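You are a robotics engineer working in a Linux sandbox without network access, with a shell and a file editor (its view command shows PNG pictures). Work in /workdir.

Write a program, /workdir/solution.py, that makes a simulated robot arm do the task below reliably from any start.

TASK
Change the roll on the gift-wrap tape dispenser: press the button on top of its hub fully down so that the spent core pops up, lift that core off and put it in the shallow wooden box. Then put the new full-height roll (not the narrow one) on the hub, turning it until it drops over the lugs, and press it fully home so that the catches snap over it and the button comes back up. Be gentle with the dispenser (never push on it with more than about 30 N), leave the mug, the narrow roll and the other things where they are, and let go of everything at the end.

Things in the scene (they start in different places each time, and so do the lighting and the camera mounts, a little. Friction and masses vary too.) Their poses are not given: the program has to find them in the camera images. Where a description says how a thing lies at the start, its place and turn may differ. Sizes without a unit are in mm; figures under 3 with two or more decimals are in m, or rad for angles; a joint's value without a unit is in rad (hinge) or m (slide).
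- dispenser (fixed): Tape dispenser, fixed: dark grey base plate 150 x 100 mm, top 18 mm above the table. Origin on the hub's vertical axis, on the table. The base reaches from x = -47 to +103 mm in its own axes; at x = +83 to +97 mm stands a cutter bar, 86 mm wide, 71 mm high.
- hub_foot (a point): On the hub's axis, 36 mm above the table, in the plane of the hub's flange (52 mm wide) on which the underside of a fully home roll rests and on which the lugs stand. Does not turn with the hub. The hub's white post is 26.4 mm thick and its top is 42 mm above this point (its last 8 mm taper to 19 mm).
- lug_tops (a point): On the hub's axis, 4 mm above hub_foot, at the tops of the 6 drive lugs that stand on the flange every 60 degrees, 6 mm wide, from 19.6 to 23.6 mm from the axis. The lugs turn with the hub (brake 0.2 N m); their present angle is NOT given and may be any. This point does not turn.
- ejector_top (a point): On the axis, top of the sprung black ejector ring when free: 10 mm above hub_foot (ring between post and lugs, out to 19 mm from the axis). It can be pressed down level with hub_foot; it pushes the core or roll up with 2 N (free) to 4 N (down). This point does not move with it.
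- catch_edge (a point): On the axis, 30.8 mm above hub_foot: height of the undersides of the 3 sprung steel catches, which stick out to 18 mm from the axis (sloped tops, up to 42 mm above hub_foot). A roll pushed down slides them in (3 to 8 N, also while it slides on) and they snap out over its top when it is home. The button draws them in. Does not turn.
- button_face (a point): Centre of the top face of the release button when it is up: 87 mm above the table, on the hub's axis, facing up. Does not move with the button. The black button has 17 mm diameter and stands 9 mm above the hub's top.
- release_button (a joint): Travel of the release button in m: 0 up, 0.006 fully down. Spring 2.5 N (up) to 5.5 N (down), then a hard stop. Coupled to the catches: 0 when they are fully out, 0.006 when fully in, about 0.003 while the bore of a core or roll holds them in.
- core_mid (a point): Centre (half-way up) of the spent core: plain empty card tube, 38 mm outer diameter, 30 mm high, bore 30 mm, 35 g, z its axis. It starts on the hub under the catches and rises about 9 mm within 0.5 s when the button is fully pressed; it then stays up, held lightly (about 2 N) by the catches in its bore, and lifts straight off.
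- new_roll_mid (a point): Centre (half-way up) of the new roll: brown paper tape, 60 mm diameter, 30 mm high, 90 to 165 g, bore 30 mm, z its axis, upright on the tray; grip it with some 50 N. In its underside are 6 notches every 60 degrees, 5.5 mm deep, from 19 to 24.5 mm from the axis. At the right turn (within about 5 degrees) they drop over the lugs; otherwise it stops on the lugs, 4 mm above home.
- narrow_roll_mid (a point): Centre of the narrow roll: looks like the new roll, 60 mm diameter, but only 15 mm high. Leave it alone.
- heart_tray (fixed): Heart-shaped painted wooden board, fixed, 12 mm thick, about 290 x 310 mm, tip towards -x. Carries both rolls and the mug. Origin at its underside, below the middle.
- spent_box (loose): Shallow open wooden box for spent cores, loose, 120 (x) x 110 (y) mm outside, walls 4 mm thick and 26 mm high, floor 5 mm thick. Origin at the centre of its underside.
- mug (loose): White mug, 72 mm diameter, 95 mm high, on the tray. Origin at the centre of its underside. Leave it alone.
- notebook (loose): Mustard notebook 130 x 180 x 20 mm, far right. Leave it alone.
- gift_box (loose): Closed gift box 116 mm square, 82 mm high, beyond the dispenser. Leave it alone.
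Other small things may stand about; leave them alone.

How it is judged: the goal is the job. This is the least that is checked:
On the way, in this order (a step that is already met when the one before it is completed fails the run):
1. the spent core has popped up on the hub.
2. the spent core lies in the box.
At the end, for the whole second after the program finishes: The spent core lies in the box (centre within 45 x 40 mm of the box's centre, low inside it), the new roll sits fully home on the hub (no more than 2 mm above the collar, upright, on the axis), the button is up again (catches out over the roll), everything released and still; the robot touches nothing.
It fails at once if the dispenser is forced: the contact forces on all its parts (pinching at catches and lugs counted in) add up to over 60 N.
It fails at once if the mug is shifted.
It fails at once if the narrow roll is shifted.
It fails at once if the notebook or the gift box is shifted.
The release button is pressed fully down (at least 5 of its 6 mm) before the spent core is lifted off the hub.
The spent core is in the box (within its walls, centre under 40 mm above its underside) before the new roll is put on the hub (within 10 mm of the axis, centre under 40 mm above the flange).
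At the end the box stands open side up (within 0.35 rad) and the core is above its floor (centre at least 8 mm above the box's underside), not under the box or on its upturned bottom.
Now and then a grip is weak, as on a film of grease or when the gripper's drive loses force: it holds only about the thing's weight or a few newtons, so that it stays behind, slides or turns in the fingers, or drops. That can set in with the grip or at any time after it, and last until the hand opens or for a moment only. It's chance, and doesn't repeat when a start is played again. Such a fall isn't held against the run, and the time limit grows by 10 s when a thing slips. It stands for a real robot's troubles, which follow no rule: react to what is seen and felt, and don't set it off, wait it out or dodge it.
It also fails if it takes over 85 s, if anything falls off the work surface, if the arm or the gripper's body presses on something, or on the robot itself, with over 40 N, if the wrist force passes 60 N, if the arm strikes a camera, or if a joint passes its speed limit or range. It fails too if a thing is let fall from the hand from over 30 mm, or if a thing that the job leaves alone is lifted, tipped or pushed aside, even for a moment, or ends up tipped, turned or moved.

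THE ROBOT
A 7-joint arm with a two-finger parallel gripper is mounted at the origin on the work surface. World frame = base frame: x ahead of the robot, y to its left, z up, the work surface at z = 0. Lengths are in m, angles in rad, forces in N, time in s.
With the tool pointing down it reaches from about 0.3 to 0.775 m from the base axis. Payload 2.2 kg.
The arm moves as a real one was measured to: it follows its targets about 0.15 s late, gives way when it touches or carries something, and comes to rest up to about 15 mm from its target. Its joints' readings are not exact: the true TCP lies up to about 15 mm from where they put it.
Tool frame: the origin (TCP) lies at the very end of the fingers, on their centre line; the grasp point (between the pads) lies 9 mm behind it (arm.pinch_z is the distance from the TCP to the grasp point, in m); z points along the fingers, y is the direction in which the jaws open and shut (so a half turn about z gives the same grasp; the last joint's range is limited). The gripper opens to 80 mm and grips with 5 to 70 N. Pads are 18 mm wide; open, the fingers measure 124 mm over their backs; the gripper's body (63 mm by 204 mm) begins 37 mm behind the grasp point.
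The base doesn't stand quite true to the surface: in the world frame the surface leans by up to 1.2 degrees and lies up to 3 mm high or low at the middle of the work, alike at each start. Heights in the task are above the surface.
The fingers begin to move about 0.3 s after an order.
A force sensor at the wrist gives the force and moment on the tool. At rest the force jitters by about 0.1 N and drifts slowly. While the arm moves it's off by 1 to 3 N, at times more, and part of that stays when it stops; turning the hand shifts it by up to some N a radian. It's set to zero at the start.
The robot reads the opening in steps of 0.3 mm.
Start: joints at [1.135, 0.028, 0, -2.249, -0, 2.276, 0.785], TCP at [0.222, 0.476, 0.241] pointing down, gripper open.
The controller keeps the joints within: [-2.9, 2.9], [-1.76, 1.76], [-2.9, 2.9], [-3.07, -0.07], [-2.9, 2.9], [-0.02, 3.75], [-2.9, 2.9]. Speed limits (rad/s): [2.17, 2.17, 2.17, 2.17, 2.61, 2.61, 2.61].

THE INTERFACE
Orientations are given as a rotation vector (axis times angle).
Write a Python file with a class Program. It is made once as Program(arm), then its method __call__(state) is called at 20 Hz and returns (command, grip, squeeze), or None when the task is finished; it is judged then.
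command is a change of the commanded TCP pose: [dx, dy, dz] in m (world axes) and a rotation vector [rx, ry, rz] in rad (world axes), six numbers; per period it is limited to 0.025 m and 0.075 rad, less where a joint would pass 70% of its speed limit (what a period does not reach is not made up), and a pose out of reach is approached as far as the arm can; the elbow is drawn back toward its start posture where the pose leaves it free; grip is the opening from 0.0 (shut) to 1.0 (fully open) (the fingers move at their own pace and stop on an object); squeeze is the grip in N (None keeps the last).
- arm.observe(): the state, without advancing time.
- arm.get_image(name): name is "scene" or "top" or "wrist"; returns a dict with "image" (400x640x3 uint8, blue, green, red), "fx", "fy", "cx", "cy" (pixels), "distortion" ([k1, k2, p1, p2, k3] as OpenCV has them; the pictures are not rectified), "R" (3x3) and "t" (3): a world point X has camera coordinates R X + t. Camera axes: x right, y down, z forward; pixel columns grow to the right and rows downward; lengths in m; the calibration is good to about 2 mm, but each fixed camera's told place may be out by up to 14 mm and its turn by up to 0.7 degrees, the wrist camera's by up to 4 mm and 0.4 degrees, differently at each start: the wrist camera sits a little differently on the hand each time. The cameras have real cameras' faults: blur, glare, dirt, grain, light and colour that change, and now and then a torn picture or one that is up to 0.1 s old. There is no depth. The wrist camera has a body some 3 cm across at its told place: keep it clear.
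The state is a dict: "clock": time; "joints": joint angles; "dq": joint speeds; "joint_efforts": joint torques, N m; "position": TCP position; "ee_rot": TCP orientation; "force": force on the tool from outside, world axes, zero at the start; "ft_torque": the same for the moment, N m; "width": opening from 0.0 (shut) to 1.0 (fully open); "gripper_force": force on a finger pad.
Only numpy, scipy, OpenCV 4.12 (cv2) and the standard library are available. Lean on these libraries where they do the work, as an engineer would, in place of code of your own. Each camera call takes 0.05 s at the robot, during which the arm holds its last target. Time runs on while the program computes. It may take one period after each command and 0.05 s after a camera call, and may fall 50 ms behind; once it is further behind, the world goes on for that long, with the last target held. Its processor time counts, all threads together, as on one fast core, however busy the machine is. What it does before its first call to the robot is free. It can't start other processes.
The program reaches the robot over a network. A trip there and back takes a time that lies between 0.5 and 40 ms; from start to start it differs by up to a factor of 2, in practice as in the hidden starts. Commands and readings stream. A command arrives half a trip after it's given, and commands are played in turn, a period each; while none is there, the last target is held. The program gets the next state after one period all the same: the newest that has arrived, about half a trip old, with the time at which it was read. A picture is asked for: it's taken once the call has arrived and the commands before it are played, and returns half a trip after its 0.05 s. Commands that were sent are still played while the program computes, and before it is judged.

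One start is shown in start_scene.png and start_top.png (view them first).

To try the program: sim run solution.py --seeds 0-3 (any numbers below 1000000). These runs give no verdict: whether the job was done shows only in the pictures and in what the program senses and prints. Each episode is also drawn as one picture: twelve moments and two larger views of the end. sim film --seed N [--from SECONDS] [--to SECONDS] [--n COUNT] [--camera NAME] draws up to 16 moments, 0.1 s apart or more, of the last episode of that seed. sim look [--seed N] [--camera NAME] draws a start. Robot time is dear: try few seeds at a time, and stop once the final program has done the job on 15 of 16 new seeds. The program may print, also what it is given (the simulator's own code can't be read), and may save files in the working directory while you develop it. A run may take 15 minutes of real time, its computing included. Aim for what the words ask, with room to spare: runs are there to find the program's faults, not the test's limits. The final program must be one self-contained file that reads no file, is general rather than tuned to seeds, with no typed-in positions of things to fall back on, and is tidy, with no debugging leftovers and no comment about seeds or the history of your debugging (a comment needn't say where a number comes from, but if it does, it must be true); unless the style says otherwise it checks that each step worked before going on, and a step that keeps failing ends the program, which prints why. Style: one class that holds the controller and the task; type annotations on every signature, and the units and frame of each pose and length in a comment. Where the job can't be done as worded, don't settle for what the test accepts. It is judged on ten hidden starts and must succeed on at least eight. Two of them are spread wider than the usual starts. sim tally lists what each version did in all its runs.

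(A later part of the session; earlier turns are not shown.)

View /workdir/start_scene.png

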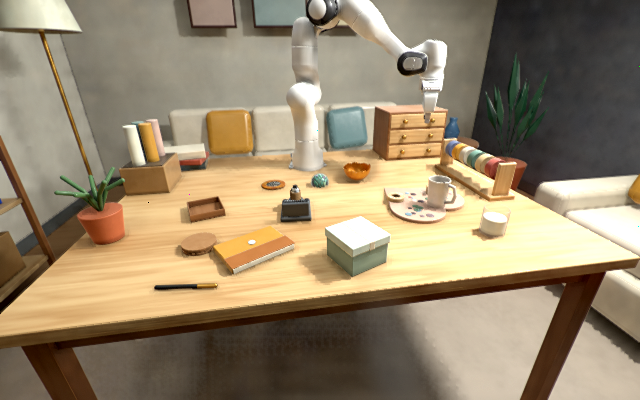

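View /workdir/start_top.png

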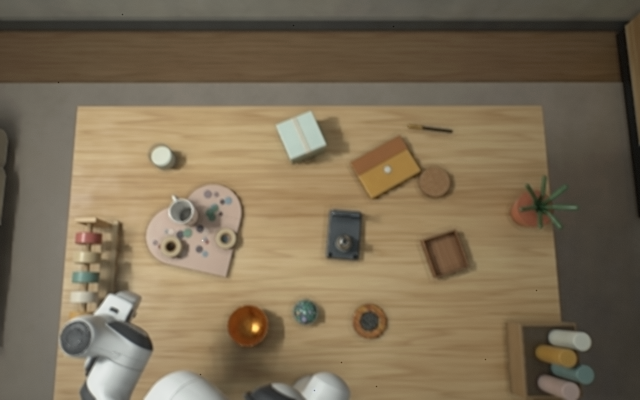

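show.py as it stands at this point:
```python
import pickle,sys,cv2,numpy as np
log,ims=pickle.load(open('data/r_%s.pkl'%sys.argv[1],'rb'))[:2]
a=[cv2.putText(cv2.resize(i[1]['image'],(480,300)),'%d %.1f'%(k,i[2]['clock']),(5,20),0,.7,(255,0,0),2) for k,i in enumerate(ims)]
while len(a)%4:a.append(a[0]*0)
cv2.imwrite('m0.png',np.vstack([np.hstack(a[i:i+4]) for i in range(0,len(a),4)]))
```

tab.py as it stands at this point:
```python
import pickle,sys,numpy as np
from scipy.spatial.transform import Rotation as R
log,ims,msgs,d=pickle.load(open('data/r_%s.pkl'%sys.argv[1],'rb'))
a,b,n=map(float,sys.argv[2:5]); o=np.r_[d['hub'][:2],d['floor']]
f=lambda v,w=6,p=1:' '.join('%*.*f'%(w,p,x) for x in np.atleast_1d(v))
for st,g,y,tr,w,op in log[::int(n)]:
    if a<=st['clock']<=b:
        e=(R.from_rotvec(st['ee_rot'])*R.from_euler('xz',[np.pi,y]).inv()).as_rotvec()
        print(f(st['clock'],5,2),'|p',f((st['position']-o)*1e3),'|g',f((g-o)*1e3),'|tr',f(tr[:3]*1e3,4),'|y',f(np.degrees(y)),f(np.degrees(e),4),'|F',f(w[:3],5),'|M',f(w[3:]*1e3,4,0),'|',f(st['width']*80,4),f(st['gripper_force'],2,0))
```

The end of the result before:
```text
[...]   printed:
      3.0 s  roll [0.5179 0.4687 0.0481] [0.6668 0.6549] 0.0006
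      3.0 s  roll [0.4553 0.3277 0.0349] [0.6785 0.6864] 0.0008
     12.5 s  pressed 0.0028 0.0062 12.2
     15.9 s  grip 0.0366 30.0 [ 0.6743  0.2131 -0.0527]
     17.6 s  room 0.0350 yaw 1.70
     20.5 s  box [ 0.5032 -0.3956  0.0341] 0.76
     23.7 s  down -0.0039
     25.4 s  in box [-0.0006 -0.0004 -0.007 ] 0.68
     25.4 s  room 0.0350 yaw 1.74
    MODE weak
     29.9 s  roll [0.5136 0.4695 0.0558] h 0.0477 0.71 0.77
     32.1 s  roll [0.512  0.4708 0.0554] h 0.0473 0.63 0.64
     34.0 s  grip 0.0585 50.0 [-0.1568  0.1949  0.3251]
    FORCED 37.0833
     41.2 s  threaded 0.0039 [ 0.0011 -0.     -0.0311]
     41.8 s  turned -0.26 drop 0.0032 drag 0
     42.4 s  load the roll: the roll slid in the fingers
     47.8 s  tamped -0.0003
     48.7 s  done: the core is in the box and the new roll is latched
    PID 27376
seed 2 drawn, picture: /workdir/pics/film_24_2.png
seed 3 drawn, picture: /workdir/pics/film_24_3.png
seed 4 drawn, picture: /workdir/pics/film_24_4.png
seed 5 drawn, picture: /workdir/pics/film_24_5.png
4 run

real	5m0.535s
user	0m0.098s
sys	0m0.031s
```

```bash
cd /workdir; python3 show.py 27371; cp m0.png m1.png; python3 show.py 27369;  python3 tab.py 27373 37 51.5 5
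```

View /workdir/m1.png

View /workdir/m0.png

```text
37.15 |p   -1.1    1.8  129.5 |g    0.1   -0.1  115.9 |tr  1.5  1.4  2.8 |y  123.9  0.2 -0.2  0.0 |F   0.2   0.4  -0.2 |M   -8   65    0 | 63.3  0
37.40 |p   -1.2    0.9  115.5 |g   -0.9    1.1  116.8 |tr  1.7  1.1  2.5 |y  123.9  0.1 -0.1 -0.0 |F   0.2   0.3  -0.2 |M  -33   63    0 | 41.0  0
37.65 |p   -1.3    2.3  114.3 |g   -0.9    1.1  116.6 |tr  1.8  1.0  2.5 |y  123.9  0.3 -0.0  0.1 |F   0.0   0.1   0.0 |M  -22   84   -1 | 16.2  0
37.90 |p   -1.1    3.0  114.1 |g   -0.9    1.1  116.5 |tr  1.9  0.6  2.5 |y  123.9  0.4 -0.1  0.1 |F  -0.2  -0.2  -0.3 |M  -26   55    7 | 31.8  0
38.15 |p   -1.0    2.4  114.3 |g   -0.9    1.1  116.3 |tr  1.9  0.1  2.5 |y  123.9  0.2 -0.0  0.5 |F  -0.3  -0.1  -0.1 |M  -12   73  -12 | 56.6  0
38.40 |p   -0.9    1.9  114.4 |g   -0.9    2.0  115.2 |tr  1.9 -0.0  2.5 |y  123.9 -0.0  0.0  0.4 |F  -0.1  -0.1  -0.1 |M  -30   58    8 | 78.9  0
38.65 |p    1.3    2.1  117.4 |g   -0.9    2.0  131.9 |tr  1.7 -0.0  2.4 |y  123.9 -0.1 -0.3  0.3 |F  -0.3  -0.5  -1.1 |M  -15   55   -5 | 80.1  0
38.90 |p    2.1    3.2  135.6 |g   -0.9    2.0  144.9 |tr  1.0 -0.2  2.5 |y  123.9 -0.1 -0.1  0.4 |F  -0.6  -0.1  -0.3 |M   -4   58   16 | 80.1  0
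39.15 |p    1.6    2.4  146.3 |g   -0.9    2.0  145.0 |tr  0.3 -0.4  2.4 |y  123.9 -0.0 -0.2  0.3 |F   0.0  -0.1   0.3 |M  -16   61   -4 | 80.1  0
39.40 |p    1.4    2.0  146.3 |g   -0.9    2.0  145.0 |tr -0.3 -0.4  2.0 |y  123.9 -0.0 -0.2  0.2 |F  -0.2  -0.1   0.0 |M  -20   75   -1 | 76.0  0
39.65 |p    0.5    2.1  145.6 |g   -0.9    2.0  145.0 |tr -0.8 -0.4  1.8 |y  123.9 -0.0 -0.1  0.2 |F   0.0   0.2  -0.3 |M  -27   55    4 | 52.2  0
39.90 |p   -1.4    2.2  144.0 |g   -0.6    1.3  137.4 |tr -0.9 -0.5  1.8 |y  123.9  0.1  0.1  0.2 |F   0.1   0.1  -0.1 |M  -19   11   17 | 46.1  0
40.15 |p   -3.9   -0.2  134.4 |g   -0.0    0.1  123.8 |tr -0.2 -0.4  2.0 |y  123.9  0.1  0.0 -0.2 |F  -0.3  -0.2  -0.3 |M  -41   81    7 | 46.1  0
40.40 |p   -3.5   -1.7  123.0 |g    0.0    0.0  123.0 |tr  0.7  0.1  1.8 |y  123.9  0.1 -0.0 -0.3 |F  -0.1   0.2  -0.4 |M  -46   63    4 | 46.1  0
40.65 |p   -1.7   -0.2  123.2 |g    0.0    0.0  123.0 |tr  1.4  0.2  1.9 |y  123.9  0.1 -0.1 -0.1 |F   0.0   0.4  -0.1 |M  -15   54   -3 | 46.1  0
40.90 |p    1.1   -0.1  123.7 |g    0.0    0.0  117.0 |tr  1.3  0.2  1.9 |y  123.9  0.1 -0.3 -0.1 |F   0.2  -0.1  -0.1 |M    2  -19    3 | 46.1  0
41.15 |p   -0.0    0.0  115.9 |g    0.0    0.0  107.0 |tr  1.2  0.2  1.9 |y  123.9  0.2  0.0 -0.1 |F  -0.4   0.2  -0.1 |M  -20   -4   -1 | 46.1  0
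41.40 |p   -0.2   -0.0  104.4 |g    0.0    0.0   97.0 |tr  1.2  0.2  1.9 |y  123.9  0.2  0.1 -0.1 |F  -0.0  -0.0   0.2 |M  -12   -3    3 | 46.1  0
41.65 |p   -0.1    0.2   94.8 |g    0.0    0.0   87.0 |tr  1.3  0.2  1.9 |y  123.9  0.2  0.1 -0.1 |F  -0.1   0.6   0.2 |M   -4   -8  -12 | 46.1  0
41.90 |p    0.9    0.7   86.0 |g    0.1    0.1   77.0 |tr  1.3  0.2  1.9 |y  123.9  0.1 -0.3 -0.0 |F   1.0   0.4   3.1 |M   89 -209  -26 | 46.1  1
42.15 |p    3.0   -0.5   80.0 |g    0.3    0.0   67.0 |tr  1.3  0.2  1.9 |y  123.9  0.1 -0.6 -0.1 |F   1.3  -0.8   5.7 |M -136 -237    9 | 46.1  3
42.40 |p    4.4   -1.6   77.4 |g    0.3    0.0   60.9 |tr  1.3  0.2  1.9 |y  123.9  0.0 -0.7 -0.2 |F  -0.7  -0.3  14.2 |M -186  376   48 | 46.1  7
42.65 |p    4.5   -1.7   76.9 |g    0.2    0.0   59.8 |tr  1.3  0.2  1.9 |y  123.9  0.1 -0.8 -0.2 |F  -0.9  -0.5  16.8 |M -194  499   70 | 46.1  8
42.90 |p    4.5   -1.7   76.9 |g    3.6   -1.4   78.6 |tr  1.3  0.2  1.9 |y  123.9  0.1 -0.8 -0.2 |F  -1.0  -0.5  16.9 |M -202  501   52 | 46.1  8
43.15 |p    5.2   -0.5   80.3 |g    0.1   -0.0   84.8 |tr  0.8  0.2  1.7 |y  123.9  0.2 -0.6 -0.1 |F   0.6   0.2  -0.6 |M   37 -129  -16 | 46.1  0
43.40 |p    3.7    0.1   83.8 |g    0.0    0.0   84.9 |tr -0.0  0.1  1.9 |y  123.9  0.1 -0.3  0.3 |F   1.1   0.4  -0.6 |M  105 -226   -5 | 46.1  1
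43.65 |p    3.0    0.2   83.8 |g    0.0    0.0   84.9 |tr -0.9  0.1  2.2 |y  123.9 -0.0 -0.1  0.3 |F   0.1   0.1  -0.1 |M   36  -26   -2 | 49.9  0
43.90 |p    1.1    0.5   84.1 |g    0.0    0.0   84.9 |tr -1.3  0.0  2.4 |y  123.9 -0.0 -0.0  0.3 |F   0.2  -0.1  -0.3 |M   14  -13    4 | 74.1  0
44.15 |p    0.0    0.8   84.0 |g    0.0    0.0   77.3 |tr -1.5 -0.2  2.6 |y  123.9 -0.0  0.1  0.2 |F   0.9  -0.2   0.2 |M  -13  -43   -5 | 79.8  0
44.40 |p   -2.6    1.1   75.4 |g    0.0    0.0   63.7 |tr -0.9 -0.5  2.5 |y  123.9 -0.0  0.2  0.1 |F  -0.2   0.3   0.0 |M   16  -23   -5 | 80.1  0
44.65 |p   -2.4   -1.0   63.8 |g    0.0    0.0   62.9 |tr -0.3 -0.4  2.1 |y  123.9 -0.1  0.3 -0.1 |F   0.4  -0.3  -0.3 |M  -28  -27    3 | 80.1  0
44.90 |p   -1.3   -0.7   62.8 |g    0.0    0.0   62.9 |tr  0.2 -0.2  2.2 |y  123.9  0.0  0.2 -0.1 |F  -0.0   0.1   0.0 |M    6  -14   -0 | 80.1  0
45.15 |p   -0.9   -0.3   63.0 |g    0.0    0.0   62.9 |tr  0.4 -0.1  2.2 |y  123.9  0.1  0.2 -0.0 |F  -0.0  -0.1   0.0 |M    3   17   -5 | 80.1  0
45.40 |p   -0.7   -0.1   63.1 |g    0.0    0.0   62.9 |tr  0.6 -0.0  2.2 |y  123.9  0.1  0.2 -0.0 |F   0.1  -0.2   0.1 |M   -6   12    1 | 76.0  0
45.65 |p    0.1    0.6   63.3 |g    0.1    0.0   62.9 |tr  0.7 -0.1  2.2 |y  123.9  0.1  0.1  0.1 |F   0.5   0.2  -0.1 |M   51  -47    8 | 59.2 49
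45.90 |p    0.6    0.7   63.5 |g    0.6    0.7   63.7 |tr  0.6 -0.1  2.2 |y  123.9  0.1  0.0  0.1 |F   0.5   0.5   0.3 |M  112  -81   -7 | 59.2  5
46.15 |p    0.7    0.7   63.6 |g    0.6    0.7   63.9 |tr  0.6 -0.2  2.2 |y  123.9  0.1  0.0  0.1 |F   0.3   0.0   0.2 |M   42  -30  -16 | 59.2  5
46.40 |p    0.7    0.7   63.6 |g    0.7    0.7   63.7 |tr  0.6 -0.2  2.2 |y  123.9  0.1  0.0 -0.1 |F   0.0  -0.2   0.1 |M   -9   17   -9 | 77.0  0
46.65 |p    2.1    0.4   65.0 |g    0.7    0.7   80.7 |tr  0.5 -0.1  2.2 |y  123.9  0.0 -0.2 -0.2 |F   0.3   0.1  -0.6 |M  -11  -11   -6 | 80.1  0
46.90 |p    3.6    0.2   88.3 |g    0.7    0.7  120.7 |tr  0.4 -0.1  2.2 |y  123.9  0.0 -0.1 -0.1 |F   0.1   0.8  -1.2 |M    0  -11    2 | 80.1  0
47.15 |p    2.3    0.6  129.9 |g    0.7    0.7  144.1 |tr  0.2 -0.1  2.0 |y  123.9 -0.0  0.2  0.2 |F  -0.5  -0.3   0.9 |M    2   -2   -4 | 80.1  0
47.40 |p    1.4    0.9  146.3 |g    0.7    0.7  145.0 |tr  0.0 -0.1  1.5 |y  123.9 -0.0  0.0  0.2 |F   0.0  -0.2   0.5 |M   -8    0  -15 | 80.1  0
47.65 |p    0.3    1.2  145.4 |g    0.7    0.7  145.0 |tr -0.0 -0.2  1.3 |y  123.9 -0.0  0.1  0.1 |F   0.1  -0.3  -0.1 |M    8   17   -0 | 79.2  0
47.90 |p    0.1    1.3  145.3 |g    0.7    0.7  145.0 |tr  0.1 -0.4  1.2 |y  123.9 -0.0  0.2  0.0 |F   0.1  -0.1   0.0 |M    0   30   -7 | 56.9  0
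48.15 |p   -0.1    1.3  145.0 |g    0.5    0.6  140.4 |tr  0.3 -0.5  1.2 |y  123.9  0.0  0.2  0.0 |F   0.2   0.0   0.2 |M  -14  -28  -12 | 46.1  0
48.40 |p   -1.6    1.5  136.6 |g    0.1    0.1  125.3 |tr  0.7 -0.7  1.4 |y  123.9 -0.0  0.1  0.0 |F   0.0  -0.1   0.1 |M    8    6    6 | 46.1  0
48.65 |p   -1.2   -0.6  123.6 |g    0.0    0.0  123.0 |tr  1.1 -0.8  1.4 |y  123.9 -0.1 -0.1 -0.2 |F  -0.1   0.0  -0.4 |M   -2   15   -6 | 46.1  0
48.90 |p   -1.8   -0.7  121.6 |g    0.0    0.0  119.0 |tr  1.5 -0.6  1.6 |y  123.9 -0.1  0.1 -0.2 |F   0.1   0.0   0.4 |M   -3  -26   -5 | 46.1  0
49.15 |p   -1.2   -0.9  118.3 |g    0.0    0.0  109.0 |tr  1.9 -0.4  1.6 |y  123.9 -0.1 -0.0 -0.2 |F  -0.3   0.2   0.6 |M    5   -3  -14 | 46.1  0
49.40 |p   -1.2   -0.7  106.1 |g    0.0    0.0   99.0 |tr  2.2 -0.2  1.6 |y  123.9 -0.1  0.0 -0.2 |F   0.0   0.1   0.5 |M  -18  -17  -11 | 46.1  0
49.65 |p   -1.2   -0.3   96.4 |g    0.0    0.0   89.0 |tr  2.5 -0.0  1.6 |y  123.9 -0.1 -0.0 -0.1 |F   0.2  -0.3  -0.1 |M   12  -15    4 | 46.1  0
49.90 |p   -0.8   -0.1   86.8 |g    0.0    0.0   79.0 |tr  2.8 -0.0  1.6 |y  123.9 -0.1 -0.0 -0.1 |F  -0.6   0.2   0.2 |M    0    4    2 | 46.1  0
50.15 |p    1.2   -0.6   76.7 |g    0.0    0.0   69.0 |tr  2.6  0.1  1.6 |y  123.9 -0.1  0.1 -0.1 |F  -0.1  -0.4  -0.4 |M   -7  -20    0 | 46.1  0
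50.40 |p    1.4   -0.7   70.1 |g   -0.5    0.0   59.5 |tr  2.6  0.1  1.6 |y  123.9 -0.1  0.1 -0.1 |F  -4.3   1.1  10.5 |M  129 1129  -54 | 46.1  5
50.65 |p    1.3   -0.7   69.9 |g   -2.3    0.3   54.7 |tr  2.6  0.1  1.6 |y  123.9 -0.0  0.1 -0.1 |F  -4.2   1.2  15.2 |M  143 1183  -57 | 46.1  8
50.90 |p    1.3   -0.7   69.8 |g   -4.0    0.5   54.3 |tr  2.6  0.1  1.6 |y  123.9 -0.0  0.1 -0.1 |F  -4.1   1.3  16.9 |M  164 1139  -31 | 46.1  8
51.15 |p    2.1   -0.9   71.0 |g    0.3   -0.2   75.6 |tr  2.6  0.1  1.5 |y  123.9 -0.1 -0.1 -0.1 |F  -0.2   0.1   0.2 |M   12   68  -14 | 46.1  0
51.40 |p    3.1   -0.8   75.0 |g    0.0    0.0   77.8 |tr  2.0  0.3  1.7 |y  123.9 -0.1 -0.2 -0.1 |F  -0.0   0.0   0.4 |M    1    9    2 | 46.1  0
```

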